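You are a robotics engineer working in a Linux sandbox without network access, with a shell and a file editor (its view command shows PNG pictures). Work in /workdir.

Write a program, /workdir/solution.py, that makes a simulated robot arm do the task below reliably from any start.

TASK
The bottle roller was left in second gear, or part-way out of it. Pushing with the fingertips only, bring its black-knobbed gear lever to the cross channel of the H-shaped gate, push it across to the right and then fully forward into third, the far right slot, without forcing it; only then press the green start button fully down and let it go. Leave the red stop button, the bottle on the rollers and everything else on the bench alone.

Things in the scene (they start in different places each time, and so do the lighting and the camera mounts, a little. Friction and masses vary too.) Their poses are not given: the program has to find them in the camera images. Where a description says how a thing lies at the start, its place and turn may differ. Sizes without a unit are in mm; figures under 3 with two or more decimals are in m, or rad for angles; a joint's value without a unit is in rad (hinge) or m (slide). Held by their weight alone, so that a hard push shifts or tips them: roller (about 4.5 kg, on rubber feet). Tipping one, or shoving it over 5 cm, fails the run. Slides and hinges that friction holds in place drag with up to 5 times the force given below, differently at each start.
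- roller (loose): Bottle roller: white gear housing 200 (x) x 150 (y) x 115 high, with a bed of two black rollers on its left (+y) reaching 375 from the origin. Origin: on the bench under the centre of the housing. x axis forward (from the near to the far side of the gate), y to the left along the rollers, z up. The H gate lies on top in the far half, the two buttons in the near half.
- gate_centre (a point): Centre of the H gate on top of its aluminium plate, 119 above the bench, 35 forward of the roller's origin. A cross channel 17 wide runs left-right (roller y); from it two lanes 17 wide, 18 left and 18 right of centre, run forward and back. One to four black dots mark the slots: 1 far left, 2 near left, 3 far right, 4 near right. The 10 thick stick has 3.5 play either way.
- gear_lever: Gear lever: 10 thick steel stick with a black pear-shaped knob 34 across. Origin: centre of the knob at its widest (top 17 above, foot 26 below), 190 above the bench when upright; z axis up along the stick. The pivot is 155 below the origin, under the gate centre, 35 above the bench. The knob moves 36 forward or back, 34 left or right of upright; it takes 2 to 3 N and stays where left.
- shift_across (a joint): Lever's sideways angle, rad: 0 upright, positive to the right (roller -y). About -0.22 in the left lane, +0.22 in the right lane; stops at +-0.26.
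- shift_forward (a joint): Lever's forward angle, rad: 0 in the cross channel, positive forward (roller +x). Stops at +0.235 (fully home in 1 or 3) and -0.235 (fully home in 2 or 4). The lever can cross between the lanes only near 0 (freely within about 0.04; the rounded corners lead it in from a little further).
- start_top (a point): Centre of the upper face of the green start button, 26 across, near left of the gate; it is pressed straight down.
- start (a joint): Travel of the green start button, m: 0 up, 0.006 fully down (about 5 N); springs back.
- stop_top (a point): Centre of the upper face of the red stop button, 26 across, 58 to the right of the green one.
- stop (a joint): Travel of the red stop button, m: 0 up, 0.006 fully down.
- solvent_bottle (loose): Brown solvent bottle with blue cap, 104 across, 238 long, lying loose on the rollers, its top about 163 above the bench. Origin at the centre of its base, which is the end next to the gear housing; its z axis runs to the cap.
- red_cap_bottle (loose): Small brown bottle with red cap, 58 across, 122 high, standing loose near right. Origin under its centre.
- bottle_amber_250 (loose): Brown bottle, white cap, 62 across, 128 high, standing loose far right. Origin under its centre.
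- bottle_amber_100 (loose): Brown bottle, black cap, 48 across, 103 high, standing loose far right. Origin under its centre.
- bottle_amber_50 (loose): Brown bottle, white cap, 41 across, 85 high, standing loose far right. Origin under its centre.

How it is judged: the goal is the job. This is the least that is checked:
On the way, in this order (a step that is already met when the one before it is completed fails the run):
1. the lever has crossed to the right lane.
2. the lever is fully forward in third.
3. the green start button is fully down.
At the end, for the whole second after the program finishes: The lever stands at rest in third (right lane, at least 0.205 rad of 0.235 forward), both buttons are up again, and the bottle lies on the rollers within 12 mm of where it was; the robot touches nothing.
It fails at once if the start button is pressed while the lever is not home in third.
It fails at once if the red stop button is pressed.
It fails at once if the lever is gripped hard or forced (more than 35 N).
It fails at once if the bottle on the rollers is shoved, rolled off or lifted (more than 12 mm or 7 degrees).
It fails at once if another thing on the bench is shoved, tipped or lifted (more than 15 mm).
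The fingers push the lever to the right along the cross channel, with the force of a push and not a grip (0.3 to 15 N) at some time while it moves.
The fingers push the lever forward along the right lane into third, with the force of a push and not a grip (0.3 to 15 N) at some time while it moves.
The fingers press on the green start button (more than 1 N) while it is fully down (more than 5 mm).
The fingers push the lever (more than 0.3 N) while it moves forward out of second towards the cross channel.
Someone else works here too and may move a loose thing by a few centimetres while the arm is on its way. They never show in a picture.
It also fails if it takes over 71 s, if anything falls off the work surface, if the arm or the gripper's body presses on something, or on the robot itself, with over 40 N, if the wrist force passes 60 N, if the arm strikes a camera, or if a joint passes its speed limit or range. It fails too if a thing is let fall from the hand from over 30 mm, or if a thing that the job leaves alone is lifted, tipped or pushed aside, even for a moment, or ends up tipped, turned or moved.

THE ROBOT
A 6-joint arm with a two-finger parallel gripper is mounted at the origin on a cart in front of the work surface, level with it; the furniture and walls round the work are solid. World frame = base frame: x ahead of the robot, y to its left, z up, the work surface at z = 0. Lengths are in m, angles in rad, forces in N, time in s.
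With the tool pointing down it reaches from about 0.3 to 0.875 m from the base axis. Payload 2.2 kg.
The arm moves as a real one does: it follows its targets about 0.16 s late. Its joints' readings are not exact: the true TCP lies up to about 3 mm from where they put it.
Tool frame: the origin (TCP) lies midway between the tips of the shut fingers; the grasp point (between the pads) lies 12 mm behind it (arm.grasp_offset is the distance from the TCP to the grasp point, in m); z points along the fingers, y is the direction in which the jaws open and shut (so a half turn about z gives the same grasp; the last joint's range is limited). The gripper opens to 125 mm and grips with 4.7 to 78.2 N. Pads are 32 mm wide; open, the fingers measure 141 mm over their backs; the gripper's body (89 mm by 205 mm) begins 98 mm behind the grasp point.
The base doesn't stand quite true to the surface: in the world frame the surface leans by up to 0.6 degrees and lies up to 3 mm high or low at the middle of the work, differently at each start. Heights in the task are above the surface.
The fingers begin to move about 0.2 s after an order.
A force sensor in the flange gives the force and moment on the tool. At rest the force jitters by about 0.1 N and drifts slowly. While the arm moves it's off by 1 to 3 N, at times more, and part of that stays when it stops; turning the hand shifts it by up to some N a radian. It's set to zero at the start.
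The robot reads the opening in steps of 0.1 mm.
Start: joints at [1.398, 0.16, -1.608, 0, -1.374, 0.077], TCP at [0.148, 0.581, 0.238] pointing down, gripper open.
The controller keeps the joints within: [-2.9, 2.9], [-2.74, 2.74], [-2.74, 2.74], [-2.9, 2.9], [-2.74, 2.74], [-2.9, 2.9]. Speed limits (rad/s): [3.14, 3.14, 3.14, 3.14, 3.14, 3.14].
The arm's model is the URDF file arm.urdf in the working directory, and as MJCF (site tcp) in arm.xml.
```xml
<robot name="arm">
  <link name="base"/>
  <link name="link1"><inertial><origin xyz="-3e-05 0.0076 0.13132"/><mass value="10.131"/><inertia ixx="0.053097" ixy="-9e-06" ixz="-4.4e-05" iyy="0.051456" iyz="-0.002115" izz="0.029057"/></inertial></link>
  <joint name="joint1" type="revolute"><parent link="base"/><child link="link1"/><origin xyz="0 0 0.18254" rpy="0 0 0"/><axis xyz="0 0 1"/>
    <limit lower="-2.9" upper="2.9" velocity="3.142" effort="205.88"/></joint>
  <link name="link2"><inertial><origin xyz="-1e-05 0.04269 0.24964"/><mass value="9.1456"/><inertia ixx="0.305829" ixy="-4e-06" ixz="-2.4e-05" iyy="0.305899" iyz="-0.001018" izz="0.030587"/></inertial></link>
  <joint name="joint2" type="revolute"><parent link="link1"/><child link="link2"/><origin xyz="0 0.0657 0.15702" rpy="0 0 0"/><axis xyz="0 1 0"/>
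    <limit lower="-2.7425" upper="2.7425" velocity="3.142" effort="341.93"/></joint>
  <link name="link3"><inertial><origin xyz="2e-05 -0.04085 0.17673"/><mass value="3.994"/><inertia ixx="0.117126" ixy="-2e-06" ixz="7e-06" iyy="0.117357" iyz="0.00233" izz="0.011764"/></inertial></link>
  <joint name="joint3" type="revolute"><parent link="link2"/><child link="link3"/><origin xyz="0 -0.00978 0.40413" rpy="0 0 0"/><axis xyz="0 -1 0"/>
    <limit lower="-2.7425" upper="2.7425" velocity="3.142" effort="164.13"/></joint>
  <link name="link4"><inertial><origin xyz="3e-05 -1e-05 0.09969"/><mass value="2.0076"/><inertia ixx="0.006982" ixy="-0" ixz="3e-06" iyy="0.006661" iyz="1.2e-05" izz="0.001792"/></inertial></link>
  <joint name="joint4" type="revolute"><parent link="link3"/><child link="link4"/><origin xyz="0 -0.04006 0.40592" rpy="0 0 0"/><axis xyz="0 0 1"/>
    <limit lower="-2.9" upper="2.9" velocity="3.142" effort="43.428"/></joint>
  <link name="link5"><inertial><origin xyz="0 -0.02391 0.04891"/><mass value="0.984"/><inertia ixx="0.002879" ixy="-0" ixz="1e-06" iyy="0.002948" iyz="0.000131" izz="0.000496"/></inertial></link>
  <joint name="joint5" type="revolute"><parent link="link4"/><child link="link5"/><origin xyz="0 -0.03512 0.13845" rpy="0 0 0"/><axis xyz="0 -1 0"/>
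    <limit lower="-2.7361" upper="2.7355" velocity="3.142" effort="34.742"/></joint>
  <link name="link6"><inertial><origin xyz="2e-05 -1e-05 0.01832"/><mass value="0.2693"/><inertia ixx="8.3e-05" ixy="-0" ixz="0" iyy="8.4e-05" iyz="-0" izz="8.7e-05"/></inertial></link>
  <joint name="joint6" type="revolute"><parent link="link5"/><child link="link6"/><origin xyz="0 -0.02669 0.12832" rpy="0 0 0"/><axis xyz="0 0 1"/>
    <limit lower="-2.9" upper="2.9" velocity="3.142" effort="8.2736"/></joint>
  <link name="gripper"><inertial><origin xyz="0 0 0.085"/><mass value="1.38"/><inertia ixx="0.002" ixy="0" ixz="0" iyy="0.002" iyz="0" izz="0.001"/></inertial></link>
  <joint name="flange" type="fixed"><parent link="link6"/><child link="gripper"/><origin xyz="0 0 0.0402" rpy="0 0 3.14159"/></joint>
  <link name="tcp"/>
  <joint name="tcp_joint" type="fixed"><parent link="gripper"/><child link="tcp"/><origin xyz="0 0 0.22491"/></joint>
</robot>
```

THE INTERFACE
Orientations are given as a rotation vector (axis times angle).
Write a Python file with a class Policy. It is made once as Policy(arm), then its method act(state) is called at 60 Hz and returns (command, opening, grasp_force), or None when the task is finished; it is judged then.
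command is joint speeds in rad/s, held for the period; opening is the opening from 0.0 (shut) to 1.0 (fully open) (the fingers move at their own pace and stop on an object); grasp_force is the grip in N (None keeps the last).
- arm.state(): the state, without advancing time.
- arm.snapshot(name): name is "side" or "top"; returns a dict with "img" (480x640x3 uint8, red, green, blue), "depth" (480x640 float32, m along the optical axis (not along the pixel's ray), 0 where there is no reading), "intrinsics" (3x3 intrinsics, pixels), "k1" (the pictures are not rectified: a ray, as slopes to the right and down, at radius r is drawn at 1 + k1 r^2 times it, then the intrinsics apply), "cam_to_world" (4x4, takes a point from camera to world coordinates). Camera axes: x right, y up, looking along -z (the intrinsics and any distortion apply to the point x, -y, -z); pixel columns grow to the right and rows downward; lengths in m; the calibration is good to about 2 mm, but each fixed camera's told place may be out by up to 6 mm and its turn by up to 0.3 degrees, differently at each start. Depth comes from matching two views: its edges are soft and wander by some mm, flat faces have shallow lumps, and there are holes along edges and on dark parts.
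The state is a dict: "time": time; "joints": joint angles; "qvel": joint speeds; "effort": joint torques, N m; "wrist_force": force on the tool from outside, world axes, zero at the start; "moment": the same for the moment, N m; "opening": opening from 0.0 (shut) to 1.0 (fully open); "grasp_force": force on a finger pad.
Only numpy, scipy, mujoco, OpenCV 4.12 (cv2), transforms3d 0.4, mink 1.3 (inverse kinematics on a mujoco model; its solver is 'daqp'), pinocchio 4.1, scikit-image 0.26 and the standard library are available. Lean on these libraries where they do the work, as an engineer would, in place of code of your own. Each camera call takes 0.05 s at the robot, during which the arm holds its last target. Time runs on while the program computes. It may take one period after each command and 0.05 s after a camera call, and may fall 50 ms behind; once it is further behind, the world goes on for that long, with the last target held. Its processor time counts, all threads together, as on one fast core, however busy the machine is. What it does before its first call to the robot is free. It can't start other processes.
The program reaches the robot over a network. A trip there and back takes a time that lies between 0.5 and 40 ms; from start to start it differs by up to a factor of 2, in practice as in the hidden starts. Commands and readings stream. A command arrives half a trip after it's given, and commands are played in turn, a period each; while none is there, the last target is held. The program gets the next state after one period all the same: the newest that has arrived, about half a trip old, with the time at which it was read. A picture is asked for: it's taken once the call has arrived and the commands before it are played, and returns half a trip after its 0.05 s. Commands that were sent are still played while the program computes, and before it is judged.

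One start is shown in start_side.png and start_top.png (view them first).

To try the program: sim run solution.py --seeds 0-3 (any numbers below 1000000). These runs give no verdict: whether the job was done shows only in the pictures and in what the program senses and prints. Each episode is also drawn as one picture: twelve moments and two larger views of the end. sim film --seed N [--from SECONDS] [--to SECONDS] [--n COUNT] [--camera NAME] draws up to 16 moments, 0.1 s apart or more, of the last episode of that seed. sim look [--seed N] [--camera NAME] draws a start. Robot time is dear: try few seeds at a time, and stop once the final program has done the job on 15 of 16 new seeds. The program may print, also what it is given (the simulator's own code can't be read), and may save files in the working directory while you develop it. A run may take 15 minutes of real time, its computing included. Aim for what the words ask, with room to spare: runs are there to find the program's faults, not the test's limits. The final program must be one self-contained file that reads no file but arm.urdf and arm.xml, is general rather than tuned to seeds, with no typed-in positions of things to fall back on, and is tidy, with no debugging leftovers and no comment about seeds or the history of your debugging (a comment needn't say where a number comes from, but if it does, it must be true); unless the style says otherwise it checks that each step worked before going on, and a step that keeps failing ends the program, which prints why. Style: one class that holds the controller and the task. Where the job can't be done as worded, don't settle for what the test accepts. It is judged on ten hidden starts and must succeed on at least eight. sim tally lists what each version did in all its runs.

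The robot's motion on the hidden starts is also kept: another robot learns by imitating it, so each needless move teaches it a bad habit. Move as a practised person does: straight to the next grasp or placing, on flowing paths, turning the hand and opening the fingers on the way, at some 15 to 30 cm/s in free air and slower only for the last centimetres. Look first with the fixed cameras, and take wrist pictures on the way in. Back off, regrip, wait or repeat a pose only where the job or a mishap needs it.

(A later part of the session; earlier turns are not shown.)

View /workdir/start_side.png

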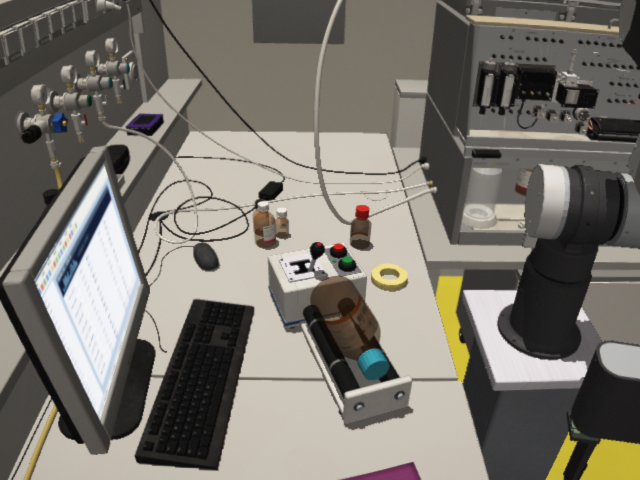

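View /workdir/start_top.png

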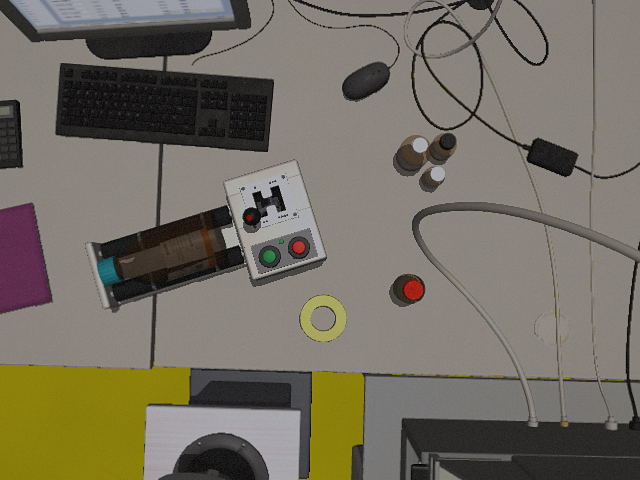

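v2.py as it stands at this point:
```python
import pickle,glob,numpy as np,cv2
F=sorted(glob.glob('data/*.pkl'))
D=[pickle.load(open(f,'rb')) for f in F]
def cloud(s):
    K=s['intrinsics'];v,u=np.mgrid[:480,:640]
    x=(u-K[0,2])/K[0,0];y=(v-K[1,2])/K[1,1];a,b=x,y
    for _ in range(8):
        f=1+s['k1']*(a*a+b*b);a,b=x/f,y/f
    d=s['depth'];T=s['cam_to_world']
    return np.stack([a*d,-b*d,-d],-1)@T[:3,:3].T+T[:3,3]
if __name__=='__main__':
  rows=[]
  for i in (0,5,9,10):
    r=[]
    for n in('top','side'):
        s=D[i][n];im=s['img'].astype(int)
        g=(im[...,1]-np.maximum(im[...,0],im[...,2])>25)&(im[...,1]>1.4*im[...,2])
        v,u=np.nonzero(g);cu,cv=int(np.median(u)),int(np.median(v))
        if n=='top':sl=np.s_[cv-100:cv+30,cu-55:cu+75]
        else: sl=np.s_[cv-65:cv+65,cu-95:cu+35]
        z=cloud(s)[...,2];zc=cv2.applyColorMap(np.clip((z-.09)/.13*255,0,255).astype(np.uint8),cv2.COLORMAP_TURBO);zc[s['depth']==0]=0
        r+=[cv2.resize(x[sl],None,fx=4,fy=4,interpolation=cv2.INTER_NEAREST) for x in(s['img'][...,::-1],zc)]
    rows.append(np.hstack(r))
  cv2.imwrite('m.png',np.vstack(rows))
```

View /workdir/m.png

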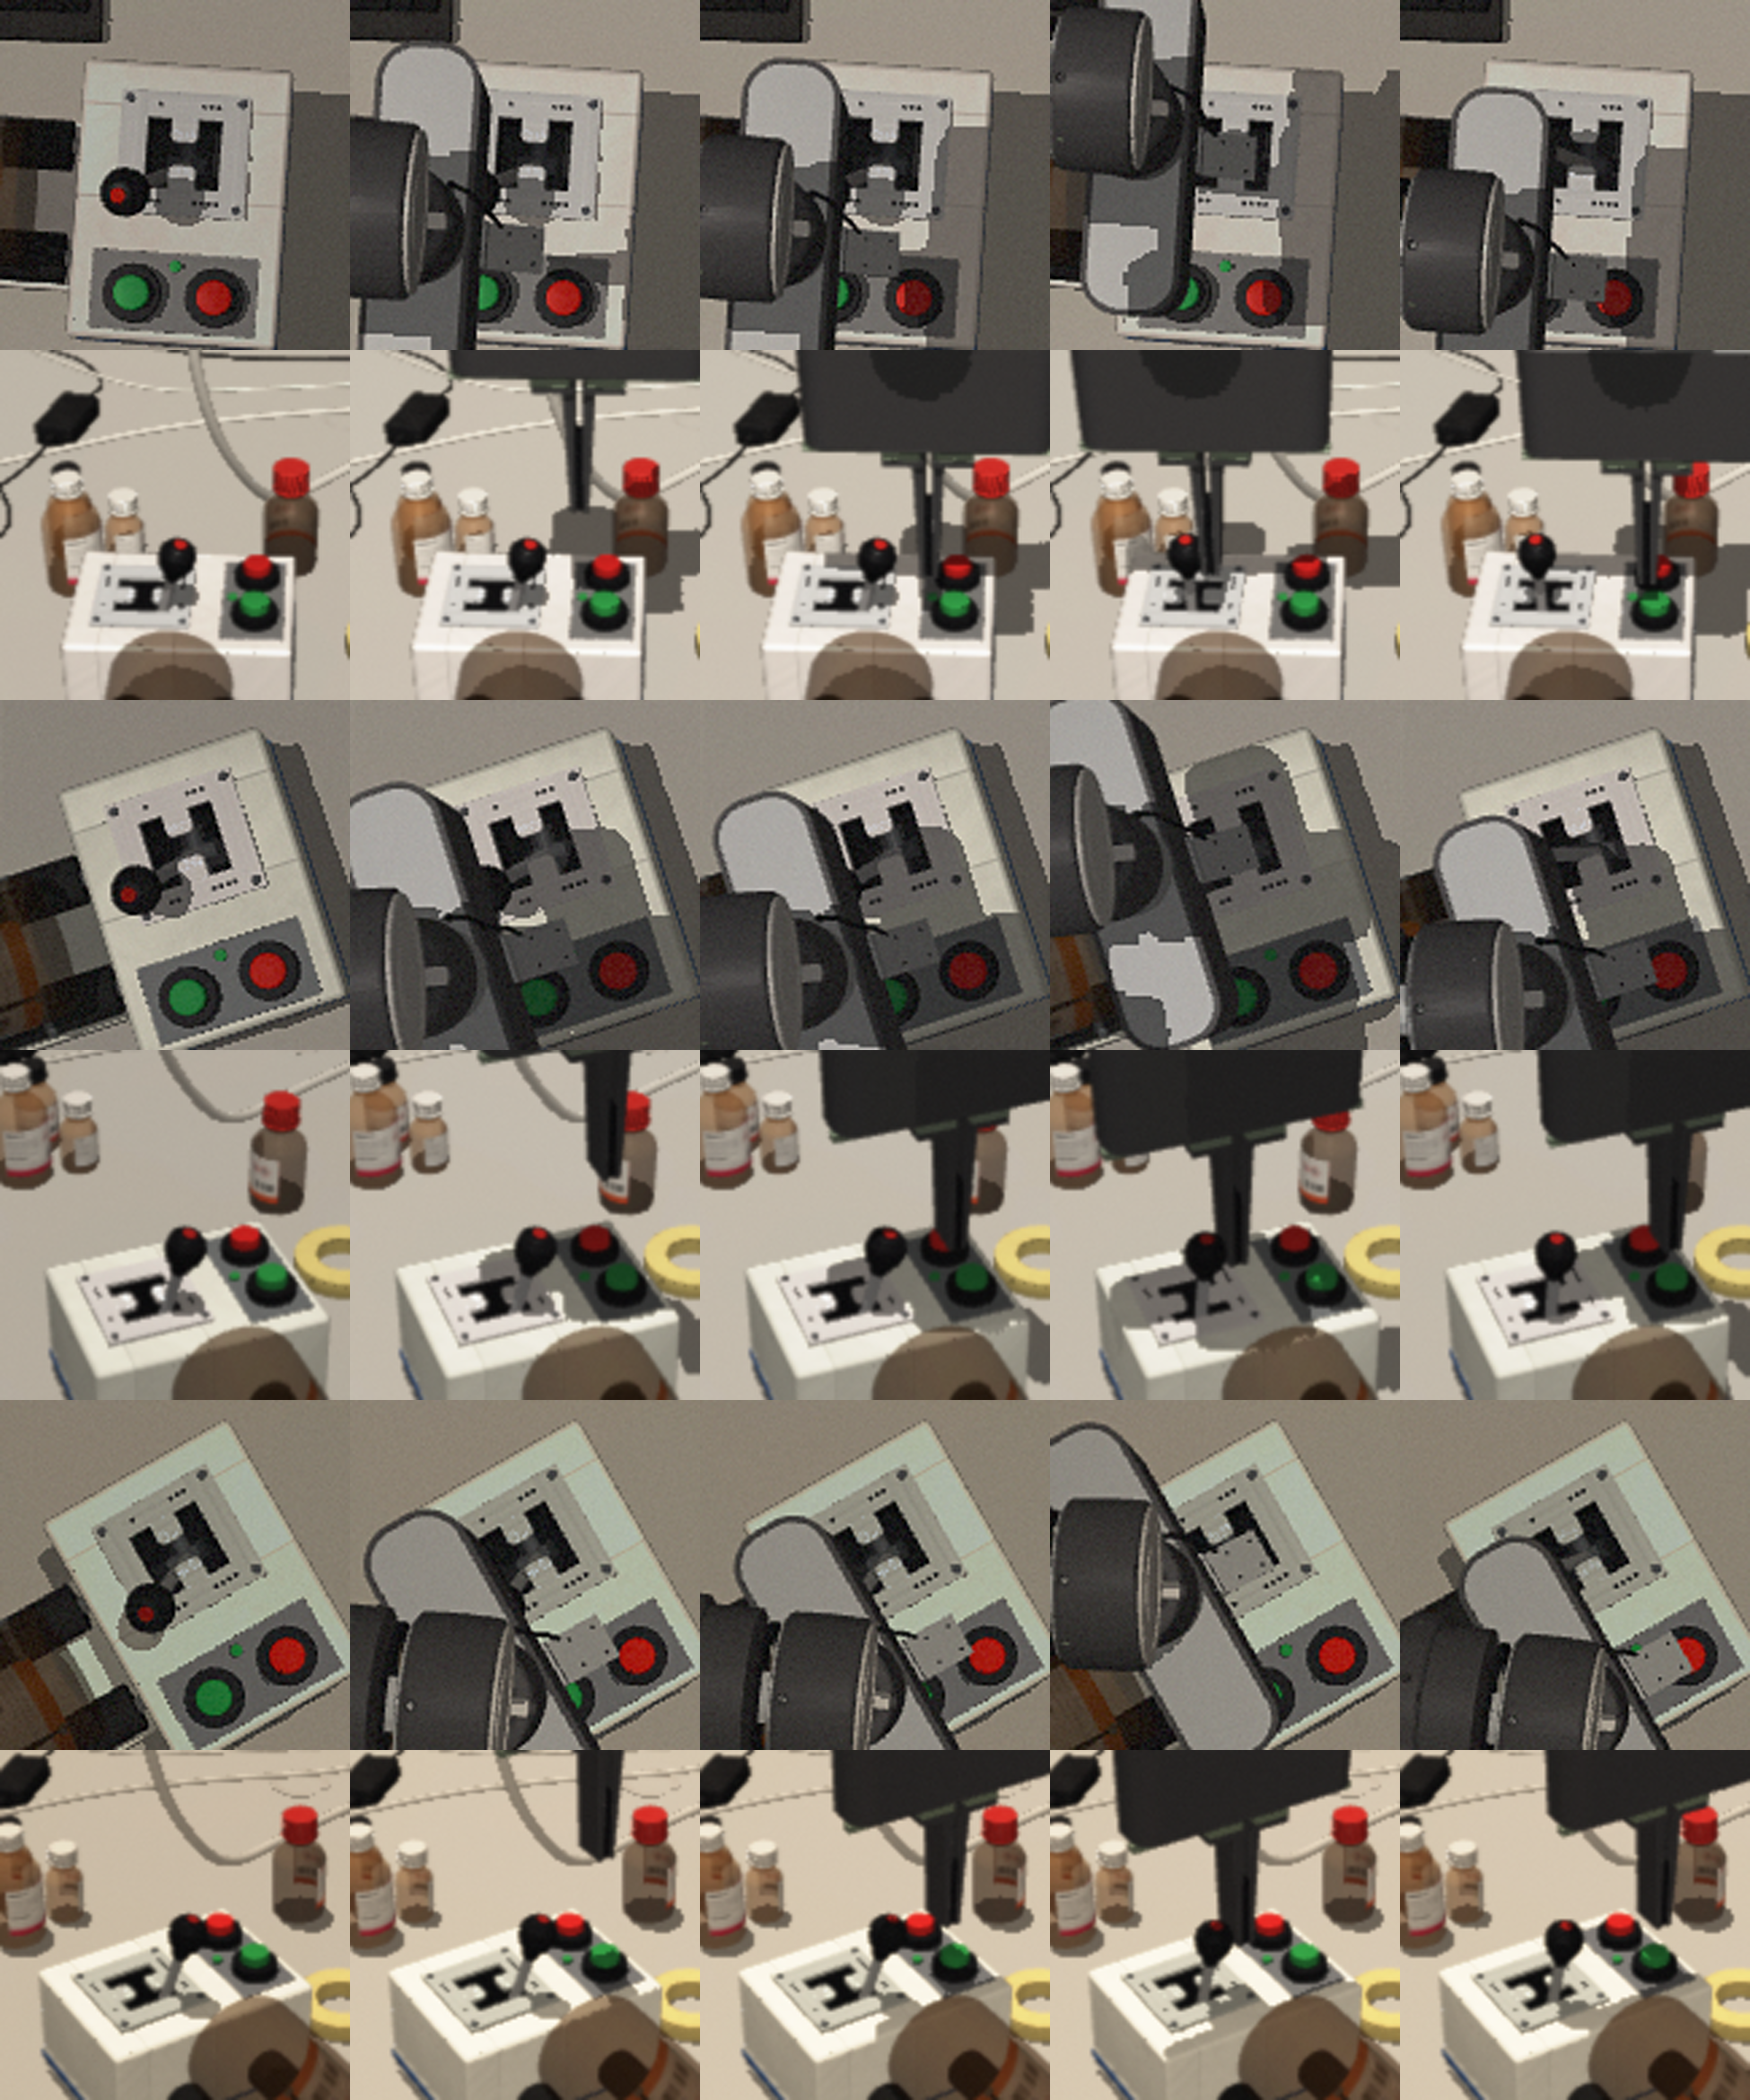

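```bash
cd /workdir; cat > solution.py <<'E'
"""Shift the bottle roller from second gear into third, then press its start button.

The shut fingers point down and serve as one pusher. The fixed cameras find the gate and the
lever; the touch of the fingers on the knob takes out what is left of the cameras' error.

Gate frame: origin on the bench under the centre of the H gate, axes as the roller's.
The lever's state is the (x, y) of its knob in that frame.
"""
from collections import deque

import cv2
import mujoco
import numpy as np
from scipy import ndimage
from scipy.interpolate import BSpline
from scipy.optimize import least_squares
from scipy.spatial.transform import Rotation

# The roller, m
PLATE_HEIGHT = 0.119
PIVOT_HEIGHT = 0.035
LEVER_LENGTH = 0.155
KNOB_RADIUS = 0.017
LANE = 0.034                    # knob's distance from the middle in either lane
HOME = 0.036                    # knob's distance from the cross channel when home in a slot
START_BUTTON = np.array([-0.100, 0.029, 0.138])
BUTTON_SPACING = 0.058
BUTTON_TRAVEL = 0.006
FORWARD, RIGHT = np.array([1.0, 0.0]), np.array([0.0, -1.0])
UP = np.array([0.0, 0.0, 1.0])

# The robot
DT = 1 / 60
LAG = 0.167                     # from a command to the reading that shows it, s
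FINGER_HALF = np.array([0.009, 0.016])  # half size of the shut fingertips along the gate's x, y
TIP_BELOW_KNOB = 0.009          # the tips reach this far below the knob's widest part
STIFFNESS = 1400.0              # of arm, fingers and lever in a sideways push, N/m
GRIP = 30.0

# Motion: m, m/s, m/s^2
TRAVEL_SPEED, NEAR_SPEED, PUSH_SPEED, TOUCH_SPEED, SEAT_SPEED = 0.29, 0.15, 0.07, 0.04, 0.012
ACCELERATION = 0.5
CLEAR_HEIGHT = 0.235            # fingertips pass over the knob and the bottle
GAP_BY_SIGHT, GAP_BY_TOUCH = 0.016, 0.009

# Forces, N
TOUCH_FORCE = 1.3
SEAT_FORCE = 3.0                # rise over the lever's drag that marks the end of its way
PUSH_LIMIT = 20.0
PRESS_FORCE = 9.0
BUMP_FORCE = 12.0

MAX_STROKES = 8
MAX_PRESSES = 2


class Policy:
    def __init__(self, arm):
        self.arm = arm
        self.model = mujoco.MjModel.from_xml_path("arm.xml")
        self.data = mujoco.MjData(self.model)
        self.pattern = self.gate_pattern()
        self.forces = deque(maxlen=12)
        self.sent = deque(maxlen=40)        # (time, joint target, fingertip target)
        self.sag = np.zeros(6)              # joint readings less their targets
        self.speed = 0.0
        self.gap = np.full(2, GAP_BY_SIGHT)  # room kept round the knob along the gate's x, y
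        self.task = self.run()

    def act(self, state):
        self.state = state
        self.tcp = self.kinematics(state["joints"])[0]
        self.forces.append(state["wrist_force"])
        try:
            return next(self.task, None)
        except RuntimeError as error:
            print("Stopped:", error)
            return None

    # ------------------------------------------------------------------ the task

    def run(self):
        self.joints = np.array(self.state["joints"])
        self.target, self.hand = self.kinematics(self.joints)
        self.survey()
        yield from self.approach()
        try:
            yield from self.shift()
            yield from self.press_start()
            print("Done: the lever is in third and the start button has been pressed.")
        except RuntimeError as error:
            print("Stopped:", error)
            yield from self.withdraw()

    def approach(self):
        """Swing in behind the knob, looking again on the way in case the roller was moved."""
        behind = self.beside_knob(FORWARD)
        entry = self.to_world([behind[0], behind[1] + 0.07, CLEAR_HEIGHT])
        lead_in = self.to_world([behind[0], behind[1] + 0.17, CLEAR_HEIGHT])
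        yield from self.follow([lead_in, entry], TRAVEL_SPEED, end_speed=0.12)
        self.look(lever=False)
        behind = self.beside_knob(FORWARD)
        above = [behind[0], behind[1] + 0.015, CLEAR_HEIGHT - 0.005]
        yield from self.follow([self.to_world(above), self.to_world(behind)], NEAR_SPEED)
        self.look(lever=False)

    def shift(self):
        """Stroke by stroke, each chosen from where the lever is seen to stand."""
        for _ in range(MAX_STROKES):
            stroke = self.next_stroke()
            if stroke is None:
                return
            direction, goal = stroke
            yield from self.go_round(direction)
            yield from self.push(direction, goal)
            if direction @ FORWARD < 0.5:   # only from behind do the fingers leave the knob in view
                yield from self.go_round(FORWARD, end_speed=0.0)
            self.look()
        if self.next_stroke() is not None:
            raise RuntimeError(f"the lever won't go into third; its knob is at {self.knob.round(3)} m")

    def next_stroke(self):
        """Direction and goal of the next push, or None with the lever home in third."""
        x, y = self.knob
        in_right_lane = y < -LANE + 0.006 or (y < -LANE / 2 and abs(x) > 0.012)
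        if in_right_lane:
            return None if x > HOME - 0.003 else (FORWARD, np.array([HOME, y]))
        if x < -0.0045:
            return FORWARD, np.array([0.0, y])
        if x > 0.0065:
            return -FORWARD, np.array([0.0, y])
        return RIGHT, np.array([0.0, -LANE])

    def go_round(self, direction, end_speed=TOUCH_SPEED):
        """Circle the knob, clear of it, to the side from which it is pushed along direction."""
        reach = FINGER_HALF + KNOB_RADIUS + self.gap
        here = self.to_gate(self.target)[:2] - self.knob
        goal = self.beside_knob(direction)
        axis = np.argmax(np.abs(here) / (FINGER_HALF + KNOB_RADIUS))
        side = np.eye(2)[axis] * np.sign(here[axis])
        if side @ direction < -0.5:
            if abs(here @ direction[::-1]) < 0.008 and abs(here[axis]) < reach[axis] + 0.008:
                return
            corners = []
        elif side @ direction > 0.5:        # on the opposite side: pass it on the left, or behind
            flank = -RIGHT if axis == 0 else -FORWARD
            corners = [side + flank, flank - direction]
        else:
            corners = [side - direction]
        offsets = [side * reach + 0.3 * corner * reach * (side == 0) for corner in corners[:1]]
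        offsets += [corner * reach for corner in corners]
        offsets += [-direction * reach + 0.15 * corner * reach * (direction == 0) for corner in corners[-1:]]
        points = [np.r_[self.knob + offset, goal[2]] for offset in offsets]
        goal[:2] += 0.002 * direction
        yield from self.follow([self.to_world(p) for p in points + [goal]], NEAR_SPEED, end_speed)

    def push(self, direction, goal):
        """Push the knob to goal. Into third, push on until the lever is felt to seat."""
        axis = np.argmax(np.abs(direction))
        along = self.axes[:, :2] @ direction
        first, start = self.knob.copy(), self.target.copy()
        distance = (goal - first) @ direction
        drift = goal - first - distance * direction
        seating = goal[0] == HOME
        expected = (first - self.to_gate(start)[:2]) @ direction - KNOB_RADIUS - FINGER_HALF[axis]
        resuming = self.touching is not None
        zero = self.touching if resuming else None
        contact = -max((zero - self.force(4)) @ along, 0.0) / STIFFNESS if resuming else None
        travel = moved = load = drag = 0.0
        began = self.state["time"]
        while True:
            reached = (self.delayed()[1] - start) @ along
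            if zero is None and self.state["time"] - began > LAG:
                zero = self.force(8)
            if zero is not None:
                load = (zero - self.force(4)) @ along
            if contact is None and load > TOUCH_FORCE:
                contact = reached - load / STIFFNESS
            elif contact is not None and load < TOUCH_FORCE / 2 and reached < contact + 0.006:
                contact = None
            if contact is not None:
                moved = reached - contact - load / STIFFNESS
            if not seating or moved < distance - 0.008 or resuming and moved < 0.001:
                drag += 0.3 * (load - drag)
            if load > PUSH_LIMIT or seating and load > drag + SEAT_FORCE:
                break
            taken_up = (expected if contact is None else contact) + drag / STIFFNESS
            left = taken_up + distance - travel
            if seating:
                if left < -0.008:
                    break
                limit = max(SEAT_SPEED, self.braking_speed(left - 0.002))
            else:
                if left < 0.0002:
                    break
                limit = self.braking_speed(left)
            limit = min(limit, PUSH_SPEED if moved > 0.003 else TOUCH_SPEED)
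            self.speed = min(self.speed + ACCELERATION * DT, limit)
            travel += self.speed * DT
            progress = np.clip(travel - taken_up, 0.0, distance)
            steer = self.axes[:, :2] @ drift * min(progress / 0.015, 1.0)
            rise = self.contact_rise(first @ direction, progress)
            yield self.command(start + travel * along + steer + rise * UP, free=False)
        self.speed = 0.0
        if contact is not None and not resuming and abs(contact - expected) < GAP_BY_SIGHT:
            self.correction += (contact - expected) * along
            self.origin += (contact - expected) * along
            self.gap[axis] = GAP_BY_TOUCH
        self.touching = None if contact is None else zero
        if load > PUSH_LIMIT:
            self.knob = first + direction * np.clip(moved, 0.0, distance)
            self.touching = None
            yield from self.follow([self.target - along * (load / STIFFNESS + GAP_BY_TOUCH)], NEAR_SPEED)
            return
        self.knob = goal.copy()
        if direction @ FORWARD > 0.5 and not seating:
            yield from self.hold(LAG)

    def press_start(self):
        """Press the green button until it is felt to bottom out, and let it go."""
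        for _ in range(MAX_PRESSES):
            here = self.to_gate(self.target)
            route = [START_BUTTON + 0.04 * UP, START_BUTTON + 0.012 * UP]
            if here[0] > START_BUTTON[0] + 0.02:
                route.insert(0, here + [-0.025, 0.0, 0.0])
            yield from self.follow([self.to_world(p) for p in route], NEAR_SPEED, TOUCH_SPEED)
            depth = yield from self.press()
            yield from self.follow([self.to_world(START_BUTTON + 0.045 * UP)], NEAR_SPEED)
            yield from self.hold(LAG)
            if depth > BUTTON_TRAVEL - 0.001:
                return
            self.look()
            if self.next_stroke() is not None:
                raise RuntimeError("the lever is no longer home in third")
        raise RuntimeError("the start button won't go fully down")

    def press(self):
        """Move down until the force shows a hard stop; returns the travel since the first touch."""
        floor = self.to_world(START_BUTTON)[2] - BUTTON_TRAVEL - 0.018
        began, zero, top, load = self.state["time"], None, None, 0.0
        while load < PRESS_FORCE:
            if self.target[2] < floor:
                return 0.0
            if zero is None and self.state["time"] - began > LAG:
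                zero = self.force(6)
            if zero is not None:
                load = (self.force(3) - zero)[2]
            if load < TOUCH_FORCE:
                top = self.tcp[2]
            limit = 0.025 if load < TOUCH_FORCE else SEAT_SPEED
            self.speed = max(self.speed - ACCELERATION * DT, limit)
            yield self.command(self.target - self.speed * DT * UP, free=False)
        self.speed = 0.0
        yield from self.hold(0.1)
        return top - self.tcp[2]

    def withdraw(self):
        """Lift the fingers clear of everything."""
        goal = self.target.copy()
        goal[2] = max(goal[2], self.origin[2] + CLEAR_HEIGHT) + 0.01
        yield from self.follow([goal], NEAR_SPEED, guarded=False)
        yield from self.hold(LAG)

    # ------------------------------------------------------------------ geometry

    def to_world(self, point):
        return self.origin + self.axes @ point

    def to_gate(self, point):
        return (point - self.origin) @ self.axes

    @staticmethod
    def yaw_axes(yaw):
        c, s = np.cos(yaw), np.sin(yaw)
        return np.array([[c, -s, 0.0], [s, c, 0.0], [0.0, 0.0, 1.0]])

    @staticmethod
    def on_lever(knob, above=0.0):
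        """Point of the lever's axis, a distance above the knob's centre, in the gate frame."""
        height = np.sqrt(LEVER_LENGTH**2 - np.sum(knob**2, axis=-1, keepdims=True))
        return np.concatenate([knob, height], axis=-1) * (1 + above / LEVER_LENGTH) + PIVOT_HEIGHT * UP

    def beside_knob(self, direction):
        """Where the fingertips start a push along direction, in the gate frame."""
        reach = FINGER_HALF + KNOB_RADIUS + self.gap
        return self.on_lever(self.knob) - np.r_[direction * reach, TIP_BELOW_KNOB]

    @staticmethod
    def contact_rise(position, progress):
        """How far the touched side of the knob rises as it is pushed on from position."""
        touched = position - KNOB_RADIUS
        return (touched**2 - (touched + progress) ** 2) / (2 * LEVER_LENGTH)

    # ------------------------------------------------------------------ arm control

    def kinematics(self, joints):
        self.data.qpos[:] = joints
        mujoco.mj_kinematics(self.model, self.data)
        mujoco.mj_comPos(self.model, self.data)
        site = self.data.site("tcp")
        return site.xpos.copy(), site.xmat.reshape(3, 3).copy()

    def force(self, samples):
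        return np.mean(list(self.forces)[-samples:], axis=0)

    def delayed(self):
        """The joint and fingertip targets that the present readings answer to."""
        sent = np.array(self.sent)
        past = np.array([np.interp(self.state["time"] - LAG, sent[:, 0], column) for column in sent.T[1:]])
        return past[:6], past[6:]

    def command(self, target, free=True):
        """One period's command towards target. In free air it also learns the joints' sag."""
        if free and self.sent:
            gain = 0.06 / (1 + (self.speed / 0.12) ** 2)
            self.sag += gain * (self.state["joints"] - self.delayed()[0] - self.sag)
        joints = self.joints + self.sag
        jacobian = np.zeros((6, 6))
        for _ in range(2):
            position, hand = self.kinematics(joints)
            mujoco.mj_jacSite(self.model, self.data, jacobian[:3], jacobian[3:], self.model.site("tcp").id)
            error = np.r_[target - position, Rotation.from_matrix(self.hand @ hand.T).as_rotvec()]
            joints += np.linalg.solve(jacobian, error)
        velocity = np.clip((joints - self.sag - self.joints) / DT, -2.0, 2.0)
        self.joints = self.joints + velocity * DT
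        self.target = target
        self.sent.append(np.r_[self.state["time"], self.joints, target])
        return velocity, 0.0, GRIP

    def hold(self, duration):
        for _ in range(round(duration / DT)):
            yield self.command(self.target, free=False)

    @staticmethod
    def braking_speed(distance):
        return np.sqrt(ACCELERATION * max(distance, 0.0))

    def follow(self, points, top_speed, end_speed=0.0, guarded=True):
        """Move along the spline with these control points, squaring the hand to the gate."""
        points = np.array([self.target] + points)
        degree = min(2, len(points) - 1)
        knots = np.r_[np.zeros(degree), np.linspace(0, 1, len(points) - degree + 1), np.ones(degree)]
        path = BSpline(knots, points, degree)(np.linspace(0, 1, 200))
        steps = np.diff(path, axis=0)
        lengths = np.linalg.norm(steps, axis=1) + 1e-9
        arc = np.r_[0.0, np.cumsum(lengths)]
        bend = np.linalg.norm(np.diff(steps / lengths[:, None], axis=0), axis=1) / lengths[1:]
        limits = np.r_[top_speed, np.minimum(top_speed, np.sqrt(ACCELERATION / (bend + 1e-9))), end_speed]
        squares = np.minimum.accumulate((limits**2 + 2 * ACCELERATION * arc)[::-1])[::-1]
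        limits = np.sqrt(np.maximum(squares - 2 * ACCELERATION * arc, 0.0))

        # The jaws' direction lies along the gate's x, whichever way round is nearer.
        jaws = self.axes[:, 0] * np.sign(self.axes[:, 0] @ self.hand[:, 1])
        first_hand = self.hand
        turn = Rotation.from_matrix(np.c_[np.cross(jaws, -UP), jaws, -UP] @ first_hand.T).as_rotvec()

        zero = self.force(4) if self.touching is None else self.touching
        release = 0.0 if self.touching is None else 0.03
        self.touching = None
        done = 0.0
        while done < arc[-1]:
            load = np.linalg.norm(self.force(4) - zero)
            if guarded and done >= release and load > BUMP_FORCE:
                self.speed = 0.0
                raise RuntimeError("the hand met something on its way")
            self.speed = max(min(self.speed + ACCELERATION * DT, np.interp(done, arc, limits)), 0.005)
            done = min(done + self.speed * DT, arc[-1])
            share = done / arc[-1]
            self.hand = Rotation.from_rotvec(turn * share**2 * (3 - 2 * share)).as_matrix() @ first_hand
            target = np.array([np.interp(done, arc, column) for column in path.T])
            yield self.command(target, free=done >= release)

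    # ------------------------------------------------------------------ vision

    def survey(self):
        """Find the gate and the lever with both cameras, and average their places."""
        top, side = self.arm.snapshot("top"), self.arm.snapshot("side")
        origin, yaw = self.find_buttons(top)
        top_origin, yaw = self.find_gate(top, np.r_[origin[:2], self.bench_height(top, origin)], yaw)
        self.knob = self.find_knob(top, top_origin, yaw, np.array([-HOME / 2, LANE]))
        self.seen = self.find_gate(side, np.r_[top_origin[:2], self.bench_height(side, origin)], yaw)
        self.origin = (top_origin + self.seen[0]) / 2
        self.origin[2] /= 3                 # the bench lies nearer to z = 0 than a camera can tell
        self.axes = self.yaw_axes(yaw)
        self.correction = self.origin - self.seen[0]
        self.yaw_correction = yaw - self.seen[1]
        self.touching = None

    def look(self, lever=True):
        """Update the gate's place, and the lever's state, from the side camera."""
        view = self.arm.snapshot("side")
        self.seen = self.find_gate(view, *self.seen)
        origin, axes = self.seen[0] + self.correction, self.yaw_axes(self.seen[1] + self.yaw_correction)
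        if np.linalg.norm(origin - self.origin) > 0.003 or np.linalg.norm(axes - self.axes) > 0.05:
            self.origin, self.axes = origin, axes
        if lever:
            self.knob = self.find_knob(view, *self.seen, self.knob)

    @staticmethod
    def project(view, points):
        """Pixel columns, rows and depths of world points."""
        pose, lens = view["cam_to_world"], view["intrinsics"]
        local = (points - pose[:3, 3]) @ pose[:3, :3]
        depth = -local[..., 2]
        right, down = local[..., 0] / depth, -local[..., 1] / depth
        scale = 1 + view["k1"] * (right**2 + down**2)
        return lens[0, 0] * right * scale + lens[0, 2], lens[1, 1] * down * scale + lens[1, 2], depth

    @staticmethod
    def unproject(view, columns, rows, depths):
        """World points of pixels at given depths."""
        pixels = np.stack([columns, rows], axis=-1).astype(float).reshape(-1, 1, 2)
        slopes = cv2.undistortPoints(pixels, view["intrinsics"], np.array([view["k1"], 0, 0, 0]))[:, 0]
        local = np.c_[slopes[:, 0], -slopes[:, 1], -np.ones(len(slopes))] * np.reshape(depths, (-1, 1))
        return local @ view["cam_to_world"][:3, :3].T + view["cam_to_world"][:3, 3]

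    def sample(self, view, image, points):
        """Values of an image at a 2-D grid of world points."""
        columns, rows, _ = self.project(view, points)
        return cv2.remap(image, columns.astype(np.float32), rows.astype(np.float32), cv2.INTER_LINEAR)

    @staticmethod
    def colourfulness(view, channel):
        """By how much one colour channel exceeds both others."""
        planes = list(cv2.split(view["img"]))
        own = planes.pop(channel)
        return cv2.subtract(own, cv2.max(*planes))

    def bench_height(self, view, near):
        """Height of the bench round a point, as this camera sees it."""
        rows, columns = np.nonzero(view["depth"][::6, ::6])
        points = self.unproject(view, 6 * columns, 6 * rows, view["depth"][::6, ::6][rows, columns])
        offsets = points[:, :2] - near[:2]
        design = np.c_[np.ones(len(points)), offsets]
        plane = np.zeros(3)
        for tolerance in (0.02, 0.008, 0.004):
            flat = (np.hypot(*offsets.T) < 0.3) & (np.abs(design @ plane - points[:, 2]) < tolerance)
            plane = np.linalg.lstsq(design[flat], points[flat, 2], rcond=None)[0]
        return plane[0]

    def find_buttons(self, view):
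        """Rough origin and yaw of the gate frame, from the green and the red button."""
        found = []
        for channel, saturation in ((1, 0.22), (0, 0.35)):
            excess = self.colourfulness(view, channel)
            mask = (excess > 15) & (excess > saturation * view["img"][..., channel])
            _, labels, stats, centres = cv2.connectedComponentsWithStats(mask.astype(np.uint8))
            buttons = []
            for label, (left, upper, width, height, area) in enumerate(stats):
                box = np.s_[upper:upper + height, left:left + width]
                depths = view["depth"][box][(labels[box] == label) & (view["depth"][box] > 0)]
                if label and area > 40 and len(depths):
                    depth = np.median(depths)
                    point = self.unproject(view, *centres[label], depth)[0]
                    size = 2 * np.sqrt(area / np.pi) * depth / view["intrinsics"][0, 0]
                    if 0.018 < size < 0.034 and abs(point[2] - START_BUTTON[2]) < 0.025:
                        buttons.append(point)
            found.append(buttons)
        pairs = [(abs(np.linalg.norm((g - r)[:2]) - BUTTON_SPACING), g, r) for g in found[0] for r in found[1]]
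        misfit, green, red = min(pairs, key=lambda pair: pair[0], default=(np.inf, None, None))
        if misfit > 0.008:
            raise RuntimeError("the roller's buttons are not in sight")
        yaw = np.arctan2(red[0] - green[0], green[1] - red[1])
        return green - self.yaw_axes(yaw) @ START_BUTTON, yaw

    @staticmethod
    def gate_pattern():
        """The dark marks on the gate plate at 1 mm a pixel, rows along x: H, dots and screws."""
        x, y = np.mgrid[-44.375:44.5:0.25, -44.375:44.5:0.25]
        dark = (np.abs(np.abs(y) - 18) < 8.5) & (np.abs(x) < 25) | (np.abs(x) < 8.5) & (np.abs(y) < 18)
        for count, (slot_x, slot_y) in enumerate([(34.5, 18), (-34.5, 18), (34.5, -18), (-34.5, -18)], 1):
            for place in np.arange(count) - (count - 1) / 2:
                dark |= np.hypot(x - slot_x, y - slot_y - 5.2 * place) < 1.8
        dark |= np.hypot(np.abs(x) - 38, np.abs(y) - 40) < 3.2
        return cv2.resize(dark.astype(np.float32), (89, 89), interpolation=cv2.INTER_AREA)

    def find_gate(self, view, origin, yaw):
        """Origin and yaw of the gate frame as this camera sees it, within 7 cm of a guess."""
        half = 115
        x, y = np.mgrid[-half:half + 1, -half:half + 1] / 1000
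        axes = self.yaw_axes(yaw)
        grid = origin + np.stack([x, y, np.full_like(x, PLATE_HEIGHT)], axis=-1) @ axes.T
        grey = self.sample(view, cv2.cvtColor(view["img"], cv2.COLOR_RGB2GRAY), grid).astype(np.float32) + 1
        dark = 1 - grey / cv2.morphologyEx(grey, cv2.MORPH_CLOSE, np.ones((27, 27), np.uint8))

        candidates = []
        for degrees in range(-15, 16, 5):
            pattern = cv2.warpAffine(self.pattern, cv2.getRotationMatrix2D((44, 44), degrees, 1), (89, 89))
            scores = cv2.matchTemplate(cv2.pyrDown(dark), cv2.pyrDown(pattern), cv2.TM_CCOEFF_NORMED)
            _, score, _, (column, row) = cv2.minMaxLoc(scores)
            candidates.append((score, 2 * row + 44 - half, 2 * column + 44 - half, degrees))
        score, *guess = max(candidates)
        if score < 0.4:
            raise RuntimeError("the gate is not in sight")

        dark, pattern = cv2.GaussianBlur(dark, (0, 0), 1.2), cv2.GaussianBlur(self.pattern, (0, 0), 1.6)
        rows, columns = np.nonzero(pattern > 0.02)
        marks = np.array([rows, columns]) - 44.0

        def misfit(fit):
            places = self.yaw_axes(np.radians(fit[2]))[:2, :2] @ marks + fit[:2, None] + half
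            return ndimage.map_coordinates(dark, places, order=1) - fit[3] * pattern[rows, columns]

        fit = least_squares(misfit, guess + [0.8], loss="cauchy", f_scale=0.12, ftol=1e-4, max_nfev=20).x
        return origin + axes[:, :2] @ fit[:2] / 1000, yaw + np.radians(fit[2])

    def find_knob(self, view, origin, yaw, expected):
        """The lever's state that puts the red spot on top of its knob where the picture has it."""
        states = np.moveaxis(np.mgrid[-90:91, -90:91], 0, -1) / 2000
        axes = self.yaw_axes(yaw)
        red = self.colourfulness(view, 0).astype(np.float32)
        spots = cv2.GaussianBlur(red, (0, 0), 1.3) - cv2.GaussianBlur(red, (0, 0), 3.0)
        score = self.sample(view, spots, origin + self.on_lever(states, KNOB_RADIUS) @ axes.T)

        # Other red things lie lower: the depth must agree with a knob under the spot.
        centres = origin + self.on_lever(states) @ axes.T
        valid = self.sample(view, cv2.blur((view["depth"] > 0).astype(np.float32), (7, 7)), centres)
        depth = self.sample(view, cv2.blur(view["depth"], (7, 7)), centres) / np.maximum(valid, 1e-3)
        plausible = (valid < 0.05) | (np.abs(depth + KNOB_RADIUS - self.project(view, centres)[2]) < 0.035)
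        nearness = np.exp(-np.sum((states - expected) ** 2, axis=-1) / (2 * 0.04**2))
        best = np.unravel_index(np.argmax(score * plausible * nearness), score.shape)
        if score[best] < 4:
            raise RuntimeError("the lever's knob is not in sight")
        weights = np.maximum(score - 0.6 * score[best], 0) * (np.linalg.norm(states - states[best], axis=-1) < 0.01)
        return np.tensordot(weights, states, 2) / weights.sum()
E
cat > t1.py <<'E'
import pickle,glob,time,numpy as np,cv2
cv2.setNumThreads(1)
from solution import *
np.set_printoptions(precision=1,suppress=True,linewidth=160)
class A:
    def snapshot(s,n): return s.d[n]
a=A()
def go(d):
    a.d=d;p=Policy(a);t=time.process_time();p.survey();t=time.process_time()-t
    o,yb=p.find_buttons(d['top'])
    k=p.knob;t2=time.process_time();p.look();t2=time.process_time()-t2
    print('t %.3f %.3f'%(t,t2),p.origin*1e3,p.correction*1e3,'yaw btn %.1f top %.1f side %.1f'%tuple(np.degrees([yb,p.seen[1]+p.yaw_correction,p.seen[1]])),'knob',k*1e3,p.knob*1e3)
    return p
for f in sorted(glob.glob('data/*.pkl')): go(pickle.load(open(f,'rb')))
for f in sorted(glob.glob('log/*.pkl'))[:3]:
    L,pics,_=pickle.load(open(f,'rb'));p=go(dict(top=pics[0][1],side=pics[0][2]))
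    for st,t,s in pics[1:]:
        a.d=dict(side=s);p.look();print('   ',(p.seen[0]+p.correction-p.origin)*1e3,'%.1f'%np.degrees(p.seen[1]),p.knob*1e3,p.to_gate(p.kinematics(st['joints'])[0])*1e3)
E
OMP_NUM_THREADS=1 python3 t1.py
```

```text
t 0.039 0.016 [532.6 -13.1   0.2] [ 2.8 -0.4  4.6] yaw btn 18.3 top 18.3 side 18.3 knob [-24.2  32.5] [-23.8  32.3]
t 0.056 0.014 [536.3 -86.9   0.1] [-1.2  2.8 -2. ] yaw btn 28.4 top 28.6 side 29.0 knob [-28.8  32.2] [-28.8  32.9]
t 0.057 0.015 [576.8 -69.3   1. ] [ 0.4 -3.1 -3.3] yaw btn -0.2 top -0.0 side -0.5 knob [-34.   31.7] [-34.6  31.1]
t 0.060 0.017 [568.8 -25.2  -0.8] [-3.1  1.4  1.4] yaw btn 14.4 top 14.5 side 13.5 knob [-32.2  31.3] [-32.5  30.4]
t 0.052 0.015 [ 586.8 -136.6   -1.2] [-1.2 -2.1  6. ] yaw btn -5.6 top -5.5 side -5.5 knob [-35.1  33.4] [-34.1  31.7]
t 0.047 0.026 [ 567.2 -151.8    1.4] [ 0.5 -4.8 -3.2] yaw btn -5.1 top -4.9 side -5.1 knob [-30.   32.8] [-29.2  31.9]
t 0.038 0.016 [545.4 -87.8  -1. ] [-0.6  0.4 -1.3] yaw btn 10.4 top 10.4 side 10.4 knob [-34.9  33.7] [-34.7  33.4]
t 0.054 0.030 [534.6 -45.3   1.4] [ 0.8  0.4 -5.2] yaw btn -6.0 top -4.8 side -3.6 knob [-29.6  35.1] [-26.9  36.7]
t 0.062 0.027 [ 545.8 -123.6    1.5] [0.3 0.5 1. ] yaw btn 5.4 top 5.2 side 5.5 knob [-23.6  31.4] [-23.4  30.4]
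t 0.059 0.028 [ 568.7 -107.3    0.6] [-0.5 -1.6  3.4] yaw btn -6.0 top -5.6 side -5.4 knob [-21.8  33.1] [-21.1  32.8]
t 0.044 0.019 [551.1 -82.3  -0.9] [-8.6 -0.2  0.6] yaw btn 12.9 top 12.9 side 12.9 knob [-33.7  31. ] [-35.1  28.9]
t 0.047 0.030 [585.   -8.4  -1.3] [ 2.4 -3.   8. ] yaw btn 3.8 top 3.8 side 5.5 knob [-20.8  37. ] [-20.   35.3]
t 0.056 0.016 [ 586.8 -136.6   -1.2] [-1.2 -2.1  6. ] yaw btn -5.6 top -5.5 side -5.5 knob [-35.1  33.4] [-34.1  31.7]
    [ 0.1 -0.1  0. ] -5.4 [-35.1  32.2] [-85.8  33.3 240.7]
    [-0.8  1.   0. ] -5.4 [-34.2  31.8] [-84.8  32.9 175.2]
    [ 0.5 -1.3  0. ] -5.5 [-1.3 33.6] [-26.8  33.1 175.2]
    [-0.5  0.9  0. ] -4.4 [ 0.2 32.1] [-99.8  27.8 165.4]
t 0.034 0.015 [532.6 -13.1   0.2] [ 2.8 -0.4  4.6] yaw btn 18.3 top 18.3 side 18.3 knob [-24.2  32.5] [-23.8  32.3]
    [-0.   1.4  0. ] 18.2 [-25.1  30.4] [-81.7  31.1 245.9]
    [1.1 0.3 0. ] 18.6 [-25.7  32.6] [-80.6  30.5 180.2]
    [-0.6  1.1  0. ] 18.6 [ 0.2 31.5] [-22.4  31.2 179.5]
    [1.  0.1 0. ] 17.3 [-1.8 32.2] [-95.6  25.4 170.5]
t 0.057 0.017 [536.3 -86.9   0.1] [-1.2  2.8 -2. ] yaw btn 28.4 top 28.6 side 29.0 knob [-28.8  32.2] [-28.8  32.9]
    [0. 0. 0.] 29.0 [-42.3  39.2] [-81.7  30.4 246.7]
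    [0.4 0.7 0. ] 29.2 [-42.1  39. ] [-80.8  29.4 181. ]
    [-0.  -0.6  0. ] 29.2 [-41.4  38.7] [-24.1  30.1 181.1]
    [0.4 0.7 0. ] 29.2 [-4.3 32.5] [-95.9  24.4 171.4]
```

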